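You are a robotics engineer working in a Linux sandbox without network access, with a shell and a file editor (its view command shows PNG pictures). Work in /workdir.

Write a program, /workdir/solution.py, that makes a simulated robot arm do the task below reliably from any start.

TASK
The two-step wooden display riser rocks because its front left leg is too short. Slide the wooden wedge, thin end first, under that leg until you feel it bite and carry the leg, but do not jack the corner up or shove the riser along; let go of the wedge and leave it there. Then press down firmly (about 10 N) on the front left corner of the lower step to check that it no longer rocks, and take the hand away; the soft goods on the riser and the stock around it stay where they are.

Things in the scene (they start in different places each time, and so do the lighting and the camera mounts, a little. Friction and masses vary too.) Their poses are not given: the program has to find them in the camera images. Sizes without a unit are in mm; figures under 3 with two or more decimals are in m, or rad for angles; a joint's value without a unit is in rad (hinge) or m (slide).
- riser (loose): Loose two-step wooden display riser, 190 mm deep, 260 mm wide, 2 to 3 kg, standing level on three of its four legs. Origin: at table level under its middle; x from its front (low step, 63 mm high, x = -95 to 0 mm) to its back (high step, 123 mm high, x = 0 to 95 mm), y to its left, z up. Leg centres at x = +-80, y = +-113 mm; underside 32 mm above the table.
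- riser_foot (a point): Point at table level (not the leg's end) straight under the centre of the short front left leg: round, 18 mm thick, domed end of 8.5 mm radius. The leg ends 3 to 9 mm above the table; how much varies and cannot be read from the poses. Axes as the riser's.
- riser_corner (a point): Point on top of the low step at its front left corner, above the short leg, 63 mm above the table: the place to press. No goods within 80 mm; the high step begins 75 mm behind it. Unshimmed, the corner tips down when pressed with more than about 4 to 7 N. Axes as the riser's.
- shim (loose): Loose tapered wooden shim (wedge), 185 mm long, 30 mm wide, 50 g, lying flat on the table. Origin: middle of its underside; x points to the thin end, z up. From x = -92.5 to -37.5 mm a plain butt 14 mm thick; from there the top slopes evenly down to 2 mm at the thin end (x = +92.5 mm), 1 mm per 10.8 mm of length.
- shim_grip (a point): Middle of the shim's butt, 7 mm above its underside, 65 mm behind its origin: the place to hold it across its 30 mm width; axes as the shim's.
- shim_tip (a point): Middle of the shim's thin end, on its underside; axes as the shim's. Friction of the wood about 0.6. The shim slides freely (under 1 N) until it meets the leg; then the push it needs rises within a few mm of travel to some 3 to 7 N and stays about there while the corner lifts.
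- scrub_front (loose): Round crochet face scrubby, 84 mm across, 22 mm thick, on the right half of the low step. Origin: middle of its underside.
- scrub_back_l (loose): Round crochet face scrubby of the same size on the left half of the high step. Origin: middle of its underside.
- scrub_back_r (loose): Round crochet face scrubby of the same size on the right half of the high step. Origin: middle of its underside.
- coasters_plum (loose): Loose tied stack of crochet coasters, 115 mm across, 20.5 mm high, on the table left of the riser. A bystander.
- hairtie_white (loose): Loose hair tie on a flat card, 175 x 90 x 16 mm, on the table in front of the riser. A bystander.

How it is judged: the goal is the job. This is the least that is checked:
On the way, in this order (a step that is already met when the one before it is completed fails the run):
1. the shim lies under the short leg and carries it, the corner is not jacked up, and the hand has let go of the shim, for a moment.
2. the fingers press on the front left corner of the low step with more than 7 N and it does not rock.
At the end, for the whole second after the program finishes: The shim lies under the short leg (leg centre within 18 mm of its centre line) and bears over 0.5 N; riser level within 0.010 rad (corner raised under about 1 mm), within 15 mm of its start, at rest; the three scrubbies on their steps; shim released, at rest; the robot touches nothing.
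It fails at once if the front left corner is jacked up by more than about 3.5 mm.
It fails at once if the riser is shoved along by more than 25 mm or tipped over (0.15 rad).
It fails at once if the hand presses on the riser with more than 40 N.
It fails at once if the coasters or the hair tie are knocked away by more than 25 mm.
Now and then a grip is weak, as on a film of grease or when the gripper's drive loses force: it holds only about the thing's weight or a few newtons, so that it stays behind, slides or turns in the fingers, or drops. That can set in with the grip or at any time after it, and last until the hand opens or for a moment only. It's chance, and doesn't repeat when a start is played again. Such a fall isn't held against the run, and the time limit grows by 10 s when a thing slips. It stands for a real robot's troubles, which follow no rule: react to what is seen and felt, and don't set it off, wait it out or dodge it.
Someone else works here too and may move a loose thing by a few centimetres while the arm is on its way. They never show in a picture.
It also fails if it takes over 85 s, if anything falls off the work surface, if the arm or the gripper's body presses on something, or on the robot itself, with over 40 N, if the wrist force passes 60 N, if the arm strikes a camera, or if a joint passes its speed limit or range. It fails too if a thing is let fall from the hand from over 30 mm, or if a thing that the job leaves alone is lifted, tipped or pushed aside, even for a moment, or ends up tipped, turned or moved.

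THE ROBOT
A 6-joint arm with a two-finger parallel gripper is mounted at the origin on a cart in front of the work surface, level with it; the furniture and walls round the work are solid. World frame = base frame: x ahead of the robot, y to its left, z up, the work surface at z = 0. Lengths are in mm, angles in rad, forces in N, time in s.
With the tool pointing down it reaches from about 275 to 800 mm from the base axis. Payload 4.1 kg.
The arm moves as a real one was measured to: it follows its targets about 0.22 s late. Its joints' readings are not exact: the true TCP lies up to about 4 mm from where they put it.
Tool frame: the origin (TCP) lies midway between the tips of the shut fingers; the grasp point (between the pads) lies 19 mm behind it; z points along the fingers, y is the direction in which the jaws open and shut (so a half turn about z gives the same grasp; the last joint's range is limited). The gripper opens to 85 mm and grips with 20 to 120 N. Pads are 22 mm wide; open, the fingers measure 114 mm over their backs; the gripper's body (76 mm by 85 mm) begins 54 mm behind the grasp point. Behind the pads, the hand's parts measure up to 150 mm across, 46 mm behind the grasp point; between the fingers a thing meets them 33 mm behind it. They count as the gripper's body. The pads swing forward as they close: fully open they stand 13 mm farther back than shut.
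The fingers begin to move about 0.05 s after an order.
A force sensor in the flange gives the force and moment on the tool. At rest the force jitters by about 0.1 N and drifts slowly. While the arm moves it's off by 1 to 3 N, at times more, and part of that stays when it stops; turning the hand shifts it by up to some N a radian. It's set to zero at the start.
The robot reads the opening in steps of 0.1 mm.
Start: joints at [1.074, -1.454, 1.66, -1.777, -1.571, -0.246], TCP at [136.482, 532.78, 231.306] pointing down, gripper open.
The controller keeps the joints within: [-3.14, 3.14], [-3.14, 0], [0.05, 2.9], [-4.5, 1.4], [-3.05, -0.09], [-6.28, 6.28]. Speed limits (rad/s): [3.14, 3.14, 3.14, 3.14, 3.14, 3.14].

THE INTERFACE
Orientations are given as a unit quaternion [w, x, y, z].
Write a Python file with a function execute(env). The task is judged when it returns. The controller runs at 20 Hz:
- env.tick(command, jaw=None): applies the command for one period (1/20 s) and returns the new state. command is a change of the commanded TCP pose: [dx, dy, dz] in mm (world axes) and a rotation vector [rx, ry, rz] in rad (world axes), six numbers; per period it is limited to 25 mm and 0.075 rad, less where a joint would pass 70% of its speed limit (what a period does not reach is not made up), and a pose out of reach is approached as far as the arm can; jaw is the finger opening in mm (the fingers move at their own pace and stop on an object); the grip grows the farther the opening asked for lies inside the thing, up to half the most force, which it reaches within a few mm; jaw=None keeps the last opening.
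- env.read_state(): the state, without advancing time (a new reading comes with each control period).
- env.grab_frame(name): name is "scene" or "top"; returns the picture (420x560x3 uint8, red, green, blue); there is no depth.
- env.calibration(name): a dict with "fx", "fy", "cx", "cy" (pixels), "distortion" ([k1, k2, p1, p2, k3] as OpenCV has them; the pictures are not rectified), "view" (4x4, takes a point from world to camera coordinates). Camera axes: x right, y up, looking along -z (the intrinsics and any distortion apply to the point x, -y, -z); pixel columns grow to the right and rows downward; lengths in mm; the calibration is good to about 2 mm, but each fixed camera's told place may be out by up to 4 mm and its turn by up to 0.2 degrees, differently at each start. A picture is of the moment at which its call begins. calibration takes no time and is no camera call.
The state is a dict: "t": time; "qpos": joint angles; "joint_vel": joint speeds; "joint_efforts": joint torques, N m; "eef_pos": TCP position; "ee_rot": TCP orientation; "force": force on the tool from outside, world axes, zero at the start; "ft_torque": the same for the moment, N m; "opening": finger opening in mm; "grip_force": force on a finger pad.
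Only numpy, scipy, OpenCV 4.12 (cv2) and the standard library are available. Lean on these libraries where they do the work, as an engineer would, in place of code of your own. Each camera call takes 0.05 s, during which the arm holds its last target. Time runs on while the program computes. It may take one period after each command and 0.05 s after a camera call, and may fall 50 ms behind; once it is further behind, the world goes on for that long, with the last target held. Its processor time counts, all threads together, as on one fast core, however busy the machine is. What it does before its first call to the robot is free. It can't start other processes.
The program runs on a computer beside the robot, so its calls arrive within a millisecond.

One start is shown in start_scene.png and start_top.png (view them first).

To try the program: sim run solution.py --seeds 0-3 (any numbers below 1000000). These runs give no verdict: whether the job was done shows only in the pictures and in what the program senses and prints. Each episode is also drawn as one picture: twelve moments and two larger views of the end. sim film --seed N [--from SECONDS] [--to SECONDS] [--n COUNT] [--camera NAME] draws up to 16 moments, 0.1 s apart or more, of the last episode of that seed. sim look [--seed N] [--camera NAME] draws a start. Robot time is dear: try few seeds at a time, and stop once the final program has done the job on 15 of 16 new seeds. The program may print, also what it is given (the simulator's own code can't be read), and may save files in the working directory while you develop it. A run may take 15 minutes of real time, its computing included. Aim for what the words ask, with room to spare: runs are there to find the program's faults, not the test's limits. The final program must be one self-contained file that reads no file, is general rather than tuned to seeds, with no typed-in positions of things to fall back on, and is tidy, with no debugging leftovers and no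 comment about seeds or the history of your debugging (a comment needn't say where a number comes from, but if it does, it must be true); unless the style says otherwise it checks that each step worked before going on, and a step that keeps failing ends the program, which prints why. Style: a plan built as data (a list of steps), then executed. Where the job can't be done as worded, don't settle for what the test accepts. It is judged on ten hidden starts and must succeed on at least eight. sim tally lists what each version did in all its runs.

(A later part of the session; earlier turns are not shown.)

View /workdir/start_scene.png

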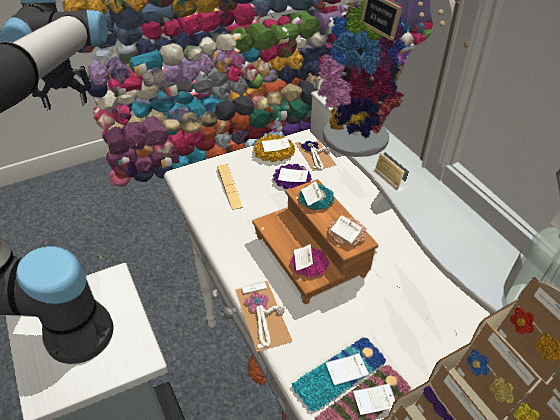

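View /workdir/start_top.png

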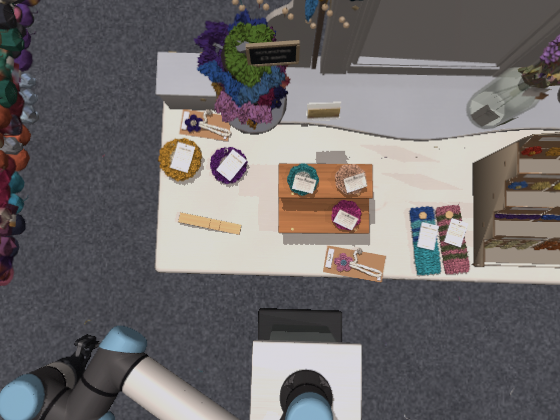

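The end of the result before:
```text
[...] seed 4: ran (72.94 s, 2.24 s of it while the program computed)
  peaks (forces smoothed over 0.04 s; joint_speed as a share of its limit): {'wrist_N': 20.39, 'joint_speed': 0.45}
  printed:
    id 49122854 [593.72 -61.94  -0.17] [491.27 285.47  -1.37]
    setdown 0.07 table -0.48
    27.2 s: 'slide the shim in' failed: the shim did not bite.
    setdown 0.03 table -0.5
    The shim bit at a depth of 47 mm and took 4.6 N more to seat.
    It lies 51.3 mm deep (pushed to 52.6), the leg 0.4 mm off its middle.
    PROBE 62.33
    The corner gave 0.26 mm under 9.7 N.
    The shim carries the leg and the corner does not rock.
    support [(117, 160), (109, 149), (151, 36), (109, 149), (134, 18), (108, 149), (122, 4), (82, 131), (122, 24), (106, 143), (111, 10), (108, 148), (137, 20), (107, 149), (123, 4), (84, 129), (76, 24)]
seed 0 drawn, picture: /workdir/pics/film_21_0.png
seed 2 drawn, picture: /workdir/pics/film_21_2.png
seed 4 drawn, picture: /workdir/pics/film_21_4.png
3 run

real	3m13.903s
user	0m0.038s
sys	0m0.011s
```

```bash
cd /workdir; sed -n '/^class Job/,$p' solution.py; awk 'length>120' solution.py; sim run solution.py --seeds 100-107
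```

View /workdir/pics/film_21_2.png

```text
class Job:
    def __init__(self, env):
        self.arm, self.eyes = Arm(env), Eyes(env)
        self.table_height = None    # TCP height at which the shut fingers would touch the table
        self.grip_height = None     # TCP height at which the held shim lies on the table
        self.in_hand = None         # pose of the shim in the hand's frame, while it is held
        self.grip = np.array([SHIM_GRIP, 0.0, 0.0])     # pose of the hand in the shim's frame, to grasp it
        self.free_force = None      # force reading with the shim just off the table

    def held_shim(self):
        return compose(self.arm.pose, self.in_hand)

    def look_at_held_shim(self, lift):
        self.arm.hold(0.4)
        expected = self.held_shim()
        self.eyes.look_at_held(expected, lift)
        drift = relative_to(expected, self.eyes.shim)
        require(np.hypot(*drift[:2]) < 8 and abs(drift[2]) < 0.06, "the shim has moved in the fingers")
        self.check_grip()
        self.in_hand = relative_to(self.arm.pose, self.eyes.shim)
        # The jaws centre the shim, so any offset seen across it is the error between arm and cameras.
        self.grip[1:] = relative_to(self.eyes.shim, self.arm.pose)[1:]

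    def check_grip(self):
        require(abs(self.arm.state["opening"] - 2 * SHIM_HALF[1]) < 4, "the shim is not between the fingers")
        require(self.arm.state["grip_force"] > FIRM_GRIP, "the grip is weak")

    def survey(self):
        self.eyes.first_look()

    def reach_for_shim(self):
        """Hover with open fingers just above the butt, following the shim if it is moved."""
        arm, eyes = self.arm, self.eyes
        arm.move(compose(eyes.shim, self.grip), TRAVEL_HEIGHT, 250.0, JAW_OPEN)
        for _ in range(3):
            arm.move(compose(eyes.shim, self.grip), HOVER_HEIGHT, 130.0)
            arm.hold(0.3)
            eyes.look_at_loose()
            error = relative_to(arm.pose, compose(eyes.shim, self.grip))
            if abs(error[0]) < 5 and abs(error[1]) < 3 and abs(error[2]) < 0.04:
                return
        raise Failure("the shim does not stay in one place")

    def grasp_shim(self):
        """Feel for the table with the fingers astride the butt, then close them just above it."""
        arm = self.arm
        arm.move_z(15.0, 40.0)
        arm.touch_down(speed=7.0, travel=26.0)
        self.table_height = arm.target[2] + PAD_SWING
        require(self.table_height < 6.0, "the fingers came down on something")
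        arm.move_z(self.table_height + 2.2)
        arm.hold(0.3)
        arm.hold(0.5, JAW_GRIP)
        self.grip_height = arm.position[2]
        along = relative_to(self.eyes.shim, arm.pose)[0]
        self.in_hand = relative_to((along, *self.grip[1:]), (0, 0, 0))
        self.check_grip()

    def line_up(self):
        """Bring the shim, thin end first, in line with the short leg and just short of it."""
        arm, eyes = self.arm, self.eyes
        depth, off_line = eyes.leg_on_shim()
        if depth > START_DEPTH + 5 and abs(off_line) < 30:
            # Lifting the shim under the leg would jack the corner up, so it is drawn back first.
            in_line = depth > 5 and abs(off_line) < 5
            back = 25.0 if in_line else depth - START_DEPTH
            arm.move(compose(arm.pose, (-back, 0, 0)), self.grip_height, 25.0)
            if in_line:
                eyes.shim = self.held_shim()
                return
        arm.move_z(self.grip_height + CARRY_LIFT)
        for depth in (SIGHTING_DEPTH, START_DEPTH, START_DEPTH, START_DEPTH):
            entry = compose(eyes.riser, (*RISER_FOOT[:2], ENTRY_SKEW - np.pi / 2))
            shim = compose(entry, (depth - SHIM_HALF[0], 0, 0))
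            arm.move(compose(shim, relative_to(self.in_hand, (0, 0, 0))), arm.target[2], 100.0)
            self.look_at_held_shim(CARRY_LIFT)
            depth, off_line = eyes.leg_on_shim()
            if abs(depth - START_DEPTH) < 5 and abs(off_line) < 2:
                return
        raise Failure("the shim does not line up with the leg")

    def set_down(self):
        arm = self.arm
        arm.move_z(self.grip_height + 1.2)
        self.free_force = arm.touch_down(speed=1.5, travel=3.0)
        require(abs(arm.target[2] - self.grip_height) < 0.8, "the shim does not lie flat in the fingers")

    def slide_in(self):
        """Slide the shim along the table until the push rises, then a little on to carry the leg."""
        arm = self.arm
        forward = heading(self.eyes.shim[2])
        sideways = np.cross(UP, forward)
        start, start_depth = arm.target, self.eyes.leg_on_shim()[0]
        span = round(BITE_SPAN / (SLIDE_SPEED * PERIOD))
        depths, pushes = [], []

        def advance(distance):
            load = arm.force[2] - self.free_force[2]
            height = np.clip(arm.target[2] + SLIDE_GAIN * (load - SLIDE_LOAD), start[2] - 0.6, start[2] + 0.6)
            arm.step(forward * distance + UP * (height - arm.target[2]))
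            self.check_grip()
            depths.append(start_depth + (arm.position - start) @ forward)
            # The wrist's moment shows the push with much less noise than its force does.
            pushes.append(np.dot(arm.state["ft_torque"], sideways) / WRIST_LEVER)
            require(pushes[-1] - pushes[0] < MAX_PUSH, "the shim is jammed")

        while True:
            advance(SLIDE_SPEED * PERIOD)
            require(depths[-1] < MAX_DEPTH, "the shim did not bite")
            if depths[-1] > start_depth + 2 * BITE_SPAN:
                free_push = np.median(pushes[-2 * span:-span + 3])
                if min(pushes[-2:]) - free_push > BITE_RISE:
                    break
        met = depths[np.flatnonzero(np.array(pushes) < free_push + BITE_RISE / 3)[-1]]
        require(met > 1, "the shim struck the leg instead of passing under it")
        while start_depth + (arm.target - start) @ forward < met + SEAT_TRAVEL:
            advance(SLIDE_SPEED * PERIOD / 2)
        for _ in range(8):
            advance(0.0)
        extra_push = np.median(pushes[-10:]) - free_push
        require(extra_push > SEAT_PUSH, "the shim took too little push to carry the leg")
        print(f"The shim bit at a depth of {met:.0f} mm and took {extra_push:.1f} N more to seat.")

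    def let_go(self):
        """Put down and release whatever is held, and rise clear of the riser's low step."""
        arm = self.arm
        if self.in_hand is not None:
            self.eyes.shim, self.in_hand = self.held_shim(), None
            if arm.target[2] > self.grip_height + 1.0:
                arm.move_z(self.grip_height + 0.5)
                arm.hold(0.3)
            arm.hold(0.5, JAW_OPEN)
        arm.move_z(max(arm.target[2], TRAVEL_HEIGHT))

    def look_from_corner(self):
        """With the hand above the riser's corner the cameras have the shim's butt in view."""
        self.arm.move(compose(self.eyes.riser, (*RISER_CORNER[:2], 0)), TRAVEL_HEIGHT, jaw=JAW_SHUT)
        self.arm.hold(0.3)
        require(self.eyes.look_at_loose(slip=MAX_DEPTH), "the end of the shim cannot be seen")

    def inspect(self):
        """See that the shim lies under the leg, as deep as it was pushed."""
        pushed = self.eyes.leg_on_shim()[0]
        self.look_from_corner()
        depth, off_line = self.eyes.leg_on_shim()
        require(abs(off_line) < 10, "the leg is not on the shim")
        require(pushed - depth < MAX_SHORTFALL, "the shim stayed behind")
        print(f"It lies {depth:.1f} mm deep (pushed to {pushed:.1f}), the leg {abs(off_line):.1f} mm off its middle.")

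    def press_corner(self):
        """Press straight down on the corner and see that it does not give."""
        arm = self.arm
        arm.move(compose(self.eyes.riser, (*RISER_CORNER[:2], 0)), self.table_height + LOW_STEP + 5.0, 70.0)
        free = arm.touch_down(speed=2.5, travel=10.0)
        top, firm = arm.target[2], 0
        for _ in range(round(5.0 / PERIOD)):
            excess = arm.force - free - PRESS_FORCE * UP
            arm.step(PRESS_GAIN * excess)
            sink = top - arm.position[2]
            require(sink < MAX_SINK, "the corner still rocks")
            firm += abs(excess[2]) < 1.0
            if firm * PERIOD >= 1.0:
                print(f"The corner gave {sink:.2f} mm under {PRESS_FORCE + excess[2]:.1f} N.")
                return
        raise Failure("the press did not reach its force")

    def withdraw(self):
        self.arm.move_z(TRAVEL_HEIGHT)
        self.arm.hold(0.5)


Step = namedtuple("Step", "name action")
PLAN = [
    Step("find the riser and the shim", Job.survey),
    Step("reach for the shim", Job.reach_for_shim),
    Step("grasp the shim", Job.grasp_shim),
    Step("line the shim up with the leg", Job.line_up),
    Step("set the shim down", Job.set_down),
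    Step("slide the shim in", Job.slide_in),
    Step("let go", Job.let_go),
    Step("inspect the shim", Job.inspect),
    Step("press on the corner", Job.press_corner),
    Step("take the hand away", Job.withdraw),
]
# After a failure the hand lets go, and the shim is taken afresh from wherever it is seen to lie.
RETRY_PLAN = [Step("look again", Job.look_from_corner)] + PLAN[1:]


def execute(env):
    job = Job(env)
    failures = Counter()
    steps = deque(PLAN)
    while steps:
        step = steps.popleft()
        try:
            step.action(job)
        except Failure as reason:
            print(f"{job.arm.state['t']:.1f} s: '{step.name}' failed: {reason}.")
            job.let_go()
            failures[step.name] += 1
            if failures[step.name] >= MAX_FAILURES:
                print(f"Giving up: '{step.name}' keeps failing.")
                return
            steps = deque(PLAN if job.eyes.shim is None else RETRY_PLAN)
    print("The shim carries the leg and the corner does not rock.")
seed 100: ran (38.33 s, 1.62 s of it while the program computed)
  peaks (forces smoothed over 0.04 s; joint_speed as a share of its limit): {'wrist_N': 20.02, 'joint_speed': 0.43}
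  printed:
    The shim bit at a depth of 68 mm and took 5.2 N more to seat.
    It lies 74.6 mm deep (pushed to 74.4), the leg 0.5 mm off its middle.
    The corner gave 0.22 mm under 9.7 N.
    The shim carries the leg and the corner does not rock.
seed 101: ran (32.84 s, 1.29 s of it while the program computed)
  peaks (forces smoothed over 0.04 s; joint_speed as a share of its limit): {'wrist_N': 20.0, 'joint_speed': 0.44}
  printed:
    The shim bit at a depth of 23 mm and took 5.5 N more to seat.
    It lies 29.3 mm deep (pushed to 29.2), the leg 1.3 mm off its middle.
    The corner gave 0.28 mm under 9.7 N.
    The shim carries the leg and the corner does not rock.
seed 102: ran (51.73 s, 2.08 s of it while the program computed)
  peaks (forces smoothed over 0.04 s; joint_speed as a share of its limit): {'wrist_N': 24.7, 'joint_speed': 0.47}; upsets: ['shim was moved 26 mm at 1.5 s']
  printed:
    13.8 s: 'slide the shim in' failed: the grip is weak.
    The shim bit at a depth of 49 mm and took 5.5 N more to seat.
    It lies 54.2 mm deep (pushed to 55.6), the leg 0.2 mm off its middle.
    The corner gave 0.19 mm under 9.6 N.
    The shim carries the leg and the corner does not rock.
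seed 103: ran (38.25 s, 1.35 s of it while the program computed)
  peaks (forces smoothed over 0.04 s; joint_speed as a share of its limit): {'wrist_N': 20.58, 'joint_speed': 0.42}; upsets: ['shim was moved 18 mm at 1.7 s']
  printed:
    The shim bit at a depth of 61 mm and took 5.5 N more to seat.
    It lies 66.8 mm deep (pushed to 67.2), the leg 2.3 mm off its middle.
    The corner gave 0.21 mm under 9.6 N.
    The shim carries the leg and the corner does not rock.
seed 104: ran (32.91 s, 1.01 s of it while the program computed)
  peaks (forces smoothed over 0.04 s; joint_speed as a share of its limit): {'wrist_N': 19.33, 'joint_speed': 0.43}
  printed:
    The shim bit at a depth of 28 mm and took 5.8 N more to seat.
    It lies 34.5 mm deep (pushed to 34.4), the leg 0.3 mm off its middle.
    The corner gave 0.22 mm under 9.5 N.
    The shim carries the leg and the corner does not rock.
seed 105: ran (33.22 s, 1.27 s of it while the program computed)
  peaks (forces smoothed over 0.04 s; joint_speed as a share of its limit): {'wrist_N': 18.05, 'joint_speed': 0.43}; upsets: ['shim was moved 29 mm at 1.8 s']
  printed:
    The shim bit at a depth of 29 mm and took 4.8 N more to seat.
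    It lies 35.4 mm deep (pushed to 35.4), the leg 1.7 mm off its middle.
    The corner gave 0.27 mm under 9.6 N.
    The shim carries the leg and the corner does not rock.
seed 106: ran (38.65 s, 1.25 s of it while the program computed)
  peaks (forces smoothed over 0.04 s; joint_speed as a share of its limit): {'wrist_N': 19.19, 'joint_speed': 0.41}
  printed:
    The shim bit at a depth of 68 mm and took 5.2 N more to seat.
    It lies 74.6 mm deep (pushed to 74.4), the leg 0.9 mm off its middle.
    The corner gave 0.29 mm under 9.7 N.
    The shim carries the leg and the corner does not rock.
seed 107: ran (33.84 s, 1.09 s of it while the program computed)
  peaks (forces smoothed over 0.04 s; joint_speed as a share of its limit): {'wrist_N': 20.89, 'joint_speed': 0.43}
  printed:
    The shim bit at a depth of 37 mm and took 5.2 N more to seat.
    It lies 43.0 mm deep (pushed to 42.6), the leg 0.8 mm off its middle.
    The corner gave 0.21 mm under 9.8 N.
    The shim carries the leg and the corner does not rock.
seed 100 drawn, picture: /workdir/pics/film_29_100.png
seed 101 drawn, picture: /workdir/pics/film_29_101.png
seed 102 drawn, picture: /workdir/pics/film_29_102.png
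seed 103 drawn, picture: /workdir/pics/film_29_103.png
seed 104 drawn, picture: /workdir/pics/film_29_104.png
seed 105 drawn, picture: /workdir/pics/film_29_105.png
seed 106 drawn, picture: /workdir/pics/film_29_106.png
seed 107 drawn, picture: /workdir/pics/film_29_107.png
8 run
```

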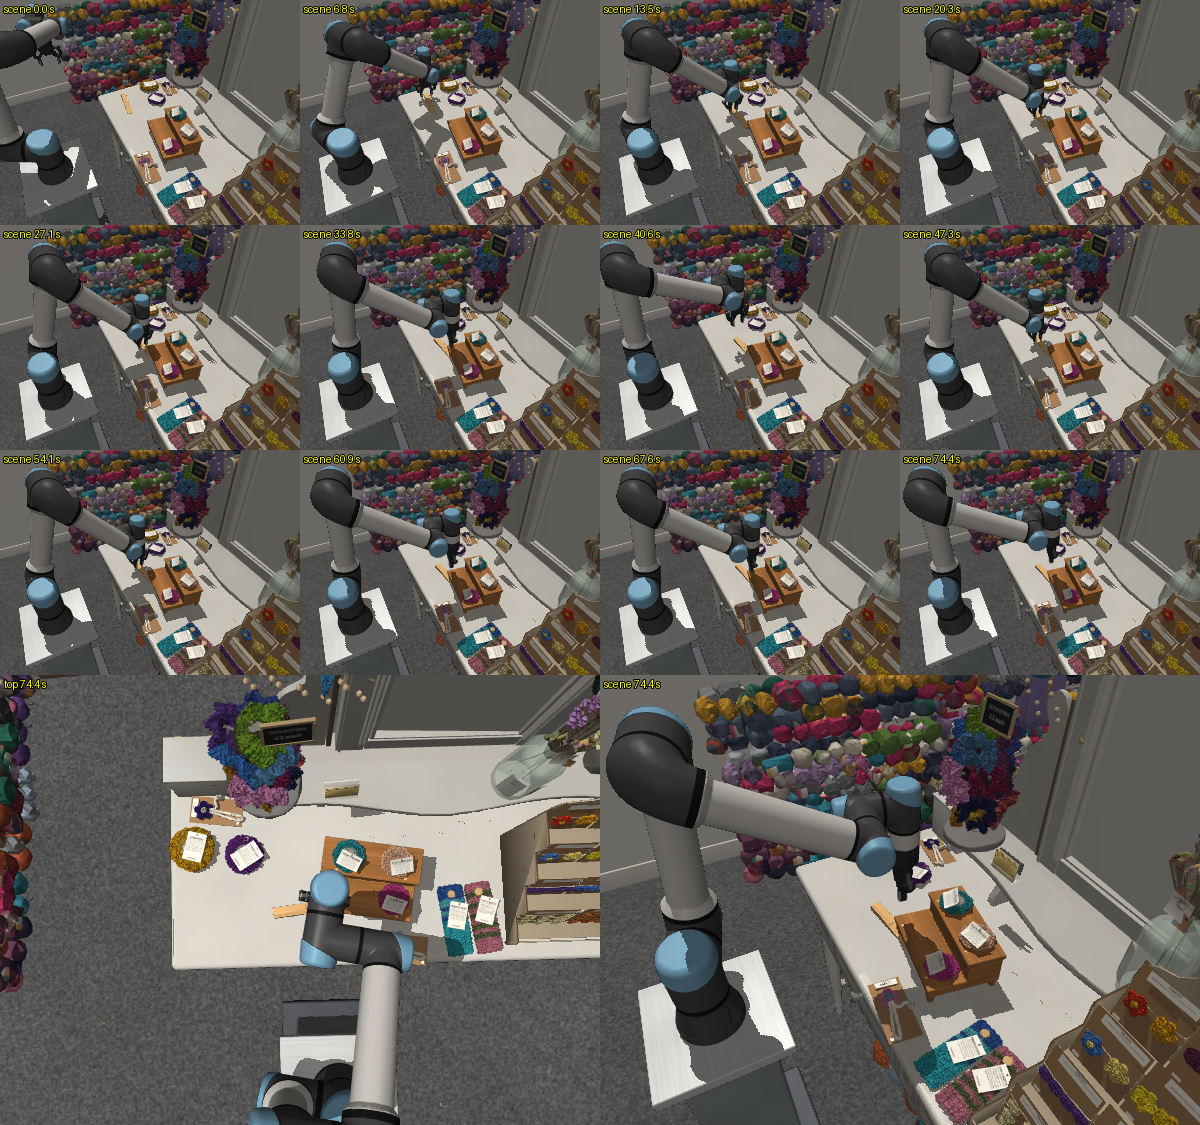

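```bash
cd /workdir; sim run solution.py --seeds 108-115; sim tally
```

```text
seed 108: ran (32.36 s, 1.31 s of it while the program computed)
  peaks (forces smoothed over 0.04 s; joint_speed as a share of its limit): {'wrist_N': 21.82, 'joint_speed': 0.44}; upsets: ['shim was moved 27 mm at 1.6 s']
  printed:
    The shim bit at a depth of 20 mm and took 5.4 N more to seat.
    It lies 25.8 mm deep (pushed to 26.2), the leg 1.8 mm off its middle.
    The corner gave 0.31 mm under 9.7 N.
    The shim carries the leg and the corner does not rock.
seed 109: ran (34.07 s, 1.17 s of it while the program computed)
  peaks (forces smoothed over 0.04 s; joint_speed as a share of its limit): {'wrist_N': 21.68, 'joint_speed': 0.42}
  printed:
    The shim bit at a depth of 43 mm and took 4.8 N more to seat.
    It lies 49.5 mm deep (pushed to 49.0), the leg 1.3 mm off its middle.
    The corner gave 0.23 mm under 10.0 N.
    The shim carries the leg and the corner does not rock.
seed 110: ran (31.65 s, 1.1 s of it while the program computed)
  peaks (forces smoothed over 0.04 s; joint_speed as a share of its limit): {'wrist_N': 19.53, 'joint_speed': 0.44}
  printed:
    The shim bit at a depth of 19 mm and took 5.3 N more to seat.
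    It lies 25.4 mm deep (pushed to 25.4), the leg 0.7 mm off its middle.
    The corner gave 0.23 mm under 9.8 N.
    The shim carries the leg and the corner does not rock.
seed 111: ran (37.1 s, 1.45 s of it while the program computed)
  peaks (forces smoothed over 0.04 s; joint_speed as a share of its limit): {'wrist_N': 19.48, 'joint_speed': 0.42}
  printed:
    The shim bit at a depth of 55 mm and took 6.2 N more to seat.
    It lies 60.6 mm deep (pushed to 61.4), the leg 0.4 mm off its middle.
    The corner gave 0.28 mm under 10.0 N.
    The shim carries the leg and the corner does not rock.
seed 112: ran (30.35 s, 1.1 s of it while the program computed)
  peaks (forces smoothed over 0.04 s; joint_speed as a share of its limit): {'wrist_N': 17.07, 'joint_speed': 0.45}
  printed:
    The shim bit at a depth of 9 mm and took 5.4 N more to seat.
    It lies 15.3 mm deep (pushed to 15.2), the leg 0.7 mm off its middle.
    The corner gave 0.25 mm under 9.9 N.
    The shim carries the leg and the corner does not rock.
seed 113: ran (33.78 s, 0.98 s of it while the program computed)
  peaks (forces smoothed over 0.04 s; joint_speed as a share of its limit): {'wrist_N': 19.84, 'joint_speed': 0.43}
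  printed:
    The shim bit at a depth of 34 mm and took 6.6 N more to seat.
    It lies 40.4 mm deep (pushed to 40.0), the leg 1.0 mm off its middle.
    The corner gave 0.26 mm under 9.6 N.
    The shim carries the leg and the corner does not rock.
seed 114: ran (35.76 s, 1.31 s of it while the program computed)
  peaks (forces smoothed over 0.04 s; joint_speed as a share of its limit): {'wrist_N': 20.39, 'joint_speed': 0.42}
  printed:
    The shim bit at a depth of 44 mm and took 6.7 N more to seat.
    It lies 50.8 mm deep (pushed to 50.2), the leg 0.5 mm off its middle.
    The corner gave 0.26 mm under 9.6 N.
    The shim carries the leg and the corner does not rock.
seed 115: ran (31.53 s, 2.23 s of it while the program computed)
  peaks (forces smoothed over 0.04 s; joint_speed as a share of its limit): {'wrist_N': 17.24, 'joint_speed': 0.45}
  printed:
    The shim bit at a depth of 4 mm and took 5.7 N more to seat.
    It lies 10.6 mm deep (pushed to 10.0), the leg 0.7 mm off its middle.
    The corner gave 0.24 mm under 9.7 N.
    The shim carries the leg and the corner does not rock.
seed 108 drawn, picture: /workdir/pics/film_37_108.png
seed 109 drawn, picture: /workdir/pics/film_37_109.png
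seed 110 drawn, picture: /workdir/pics/film_37_110.png
seed 111 drawn, picture: /workdir/pics/film_37_111.png
seed 112 drawn, picture: /workdir/pics/film_37_112.png
seed 113 drawn, picture: /workdir/pics/film_37_113.png
seed 114 drawn, picture: /workdir/pics/film_37_114.png
seed 115 drawn, picture: /workdir/pics/film_37_115.png
8 run
version 1, grab.py: 8 runs, on seeds 0-7; peak wrist force 0 N, highest fall 0 mm, largest shift of a thing to be left alone 0 mm
version 2, e1.py: 2 runs, on seeds 0-1; peak wrist force 25 N, highest fall 0 mm, largest shift of a thing to be left alone 0 mm
version 3, dev.py: 4 runs, on seeds 0-3; peak wrist force 13 N, highest fall 0 mm, largest shift of a thing to be left alone 9 mm
version 4, dev.py: 4 runs, on seeds 1,3-5; peak wrist force 21 N, highest fall 0 mm, largest shift of a thing to be left alone 0 mm
version 5, dev.py: 3 runs, on seeds 0,2,4; peak wrist force 24 N, highest fall 0 mm, largest shift of a thing to be left alone 0 mm
version 6, solution.py as it stands: 16 runs, on seeds 100-115; peak wrist force 25 N, highest fall 0 mm, largest shift of a thing to be left alone 0 mm
```

View /workdir/pics/film_37_115.png

View /workdir/pics/film_29_102.png

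```bash
cd /workdir; sed -n 1,66p solution.py; grep -n "open(\|pickle\|seed" solution.py
```

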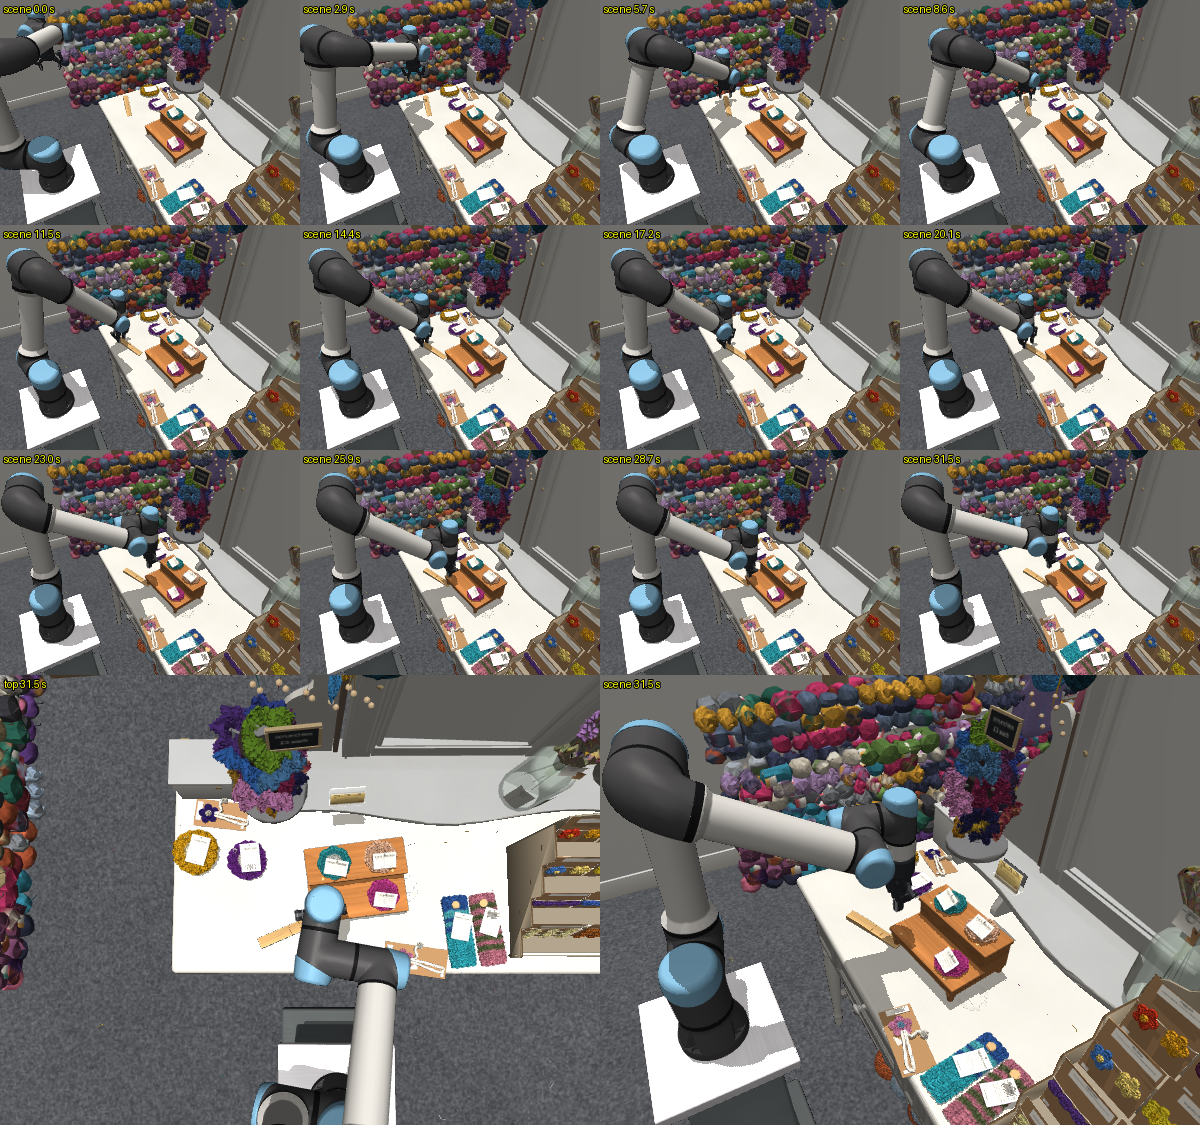

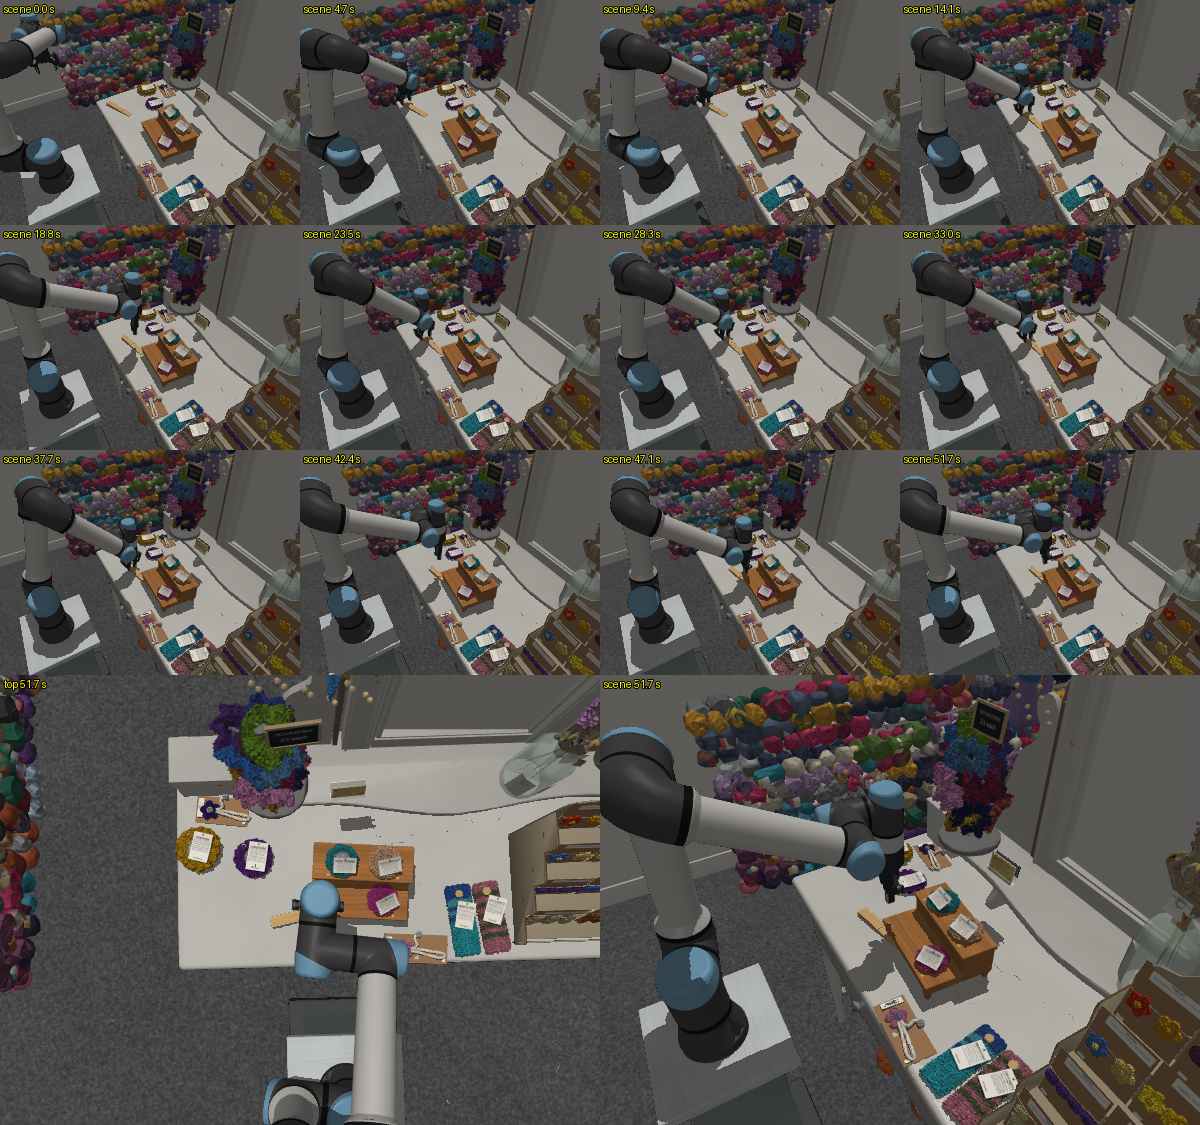

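```text
"""Shim the short leg of a display riser with a wedge, then press on the corner to check it.

The job is the list of steps in PLAN. Units are mm, rad, N and s. The pose of a thing on
the table is (x, y, yaw).
"""
from collections import Counter, deque, namedtuple

import cv2
import numpy as np
from scipy.optimize import least_squares
from scipy.spatial.transform import Rotation

# The things, each in its own frame.
SHIM_HALF = (92.5, 15.0)
SHIM_CORNERS = np.array([(x, y, z) for y in (-15.0, 15.0)
                         for x, z in ((-92.5, 0), (-92.5, 14), (-37.5, 14), (92.5, 2), (92.5, 0))])
SHIM_GRIP = -65.0               # x of the middle of the butt
SHIM_MARK = 30.0                # x of the pencil line that tells the thin half from the thick one
RISER_HALF = (95.0, 130.0)
LOW_STEP, HIGH_STEP = 63.0, 123.0
RISER_RIM = np.array([((0, 130, LOW_STEP), (-95, 130, LOW_STEP)),
                      ((-95, 130, LOW_STEP), (-95, -130, LOW_STEP)),
                      ((-95, -130, LOW_STEP), (0, -130, LOW_STEP)),
                      ((0, -130, HIGH_STEP), (95, -130, HIGH_STEP)),
                      ((95, -130, HIGH_STEP), (95, 130, HIGH_STEP)),
                      ((95, 130, HIGH_STEP), (0, 130, HIGH_STEP))])
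RISER_BLOCKS = np.array([[(x, y, z) for x in xs for y in (-130, 130) for z in (0, top)]
                         for xs, top in (((-95, 0), LOW_STEP), ((0, 95), HIGH_STEP))])
RISER_FOOT = (-80.0, 113.0, 0.0)
RISER_CORNER = (-75.0, 110.0, LOW_STEP)

# The part of the table plane that is searched, as a map of square cells.
CELL = 4.0
SEARCH_RADIUS = 70.0            # round the place where a thing was last known to be
MAP_X, MAP_Y = np.arange(240.0, 800.0, CELL), np.arange(-360.0, 620.0, CELL)

# The robot.
PERIOD = 0.05
UP = np.array([0.0, 0.0, 1.0])
WRIST_LEVER = 0.21              # m from the force sensor to the fingertips
JAW_OPEN, JAW_GRIP, JAW_SHUT = 52.0, 20.0, 0.0
PAD_SWING = 3.3                 # the fingertips stand this much farther back at JAW_OPEN than shut
TOUCH_FORCE = 2.5
FIRM_GRIP = 45.0                # least pad force of a sound grip

# The job. Depth is how far the shim's tip has passed the centre of the short leg.
TRAVEL_HEIGHT, HOVER_HEIGHT = 130.0, 28.0
CARRY_LIFT = 4.0
ENTRY_SKEW = 0.28               # swings the butt to the front, away from the stock beside the riser
SIGHTING_DEPTH, START_DEPTH, MAX_DEPTH = -45.0, -20.0, 90.0
SLIDE_SPEED = 8.0
SLIDE_LOAD = 1.2                # downward force that keeps the shim flat on the table
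BITE_RISE = 1.5                 # rise of the push over BITE_SPAN that means the leg has been met
BITE_SPAN = 5.0
SEAT_TRAVEL = 6.0               # travel from meeting the leg to carrying it
SEAT_PUSH = 2.0                 # least extra push of a shim that carries the leg
MAX_PUSH = 14.0
MAX_SHORTFALL = 4.0             # of the shim behind the hand that pushed it
PRESS_FORCE = 10.0
MAX_SINK = 0.8                  # a corner that gives more than this under PRESS_FORCE rocks
SLIDE_GAIN, PRESS_GAIN = 0.003, 0.011   # mm per period that the hand yields to each N
MAX_FAILURES = 3                # of any one step


class Failure(Exception):
    """A step did not do what it should."""
```

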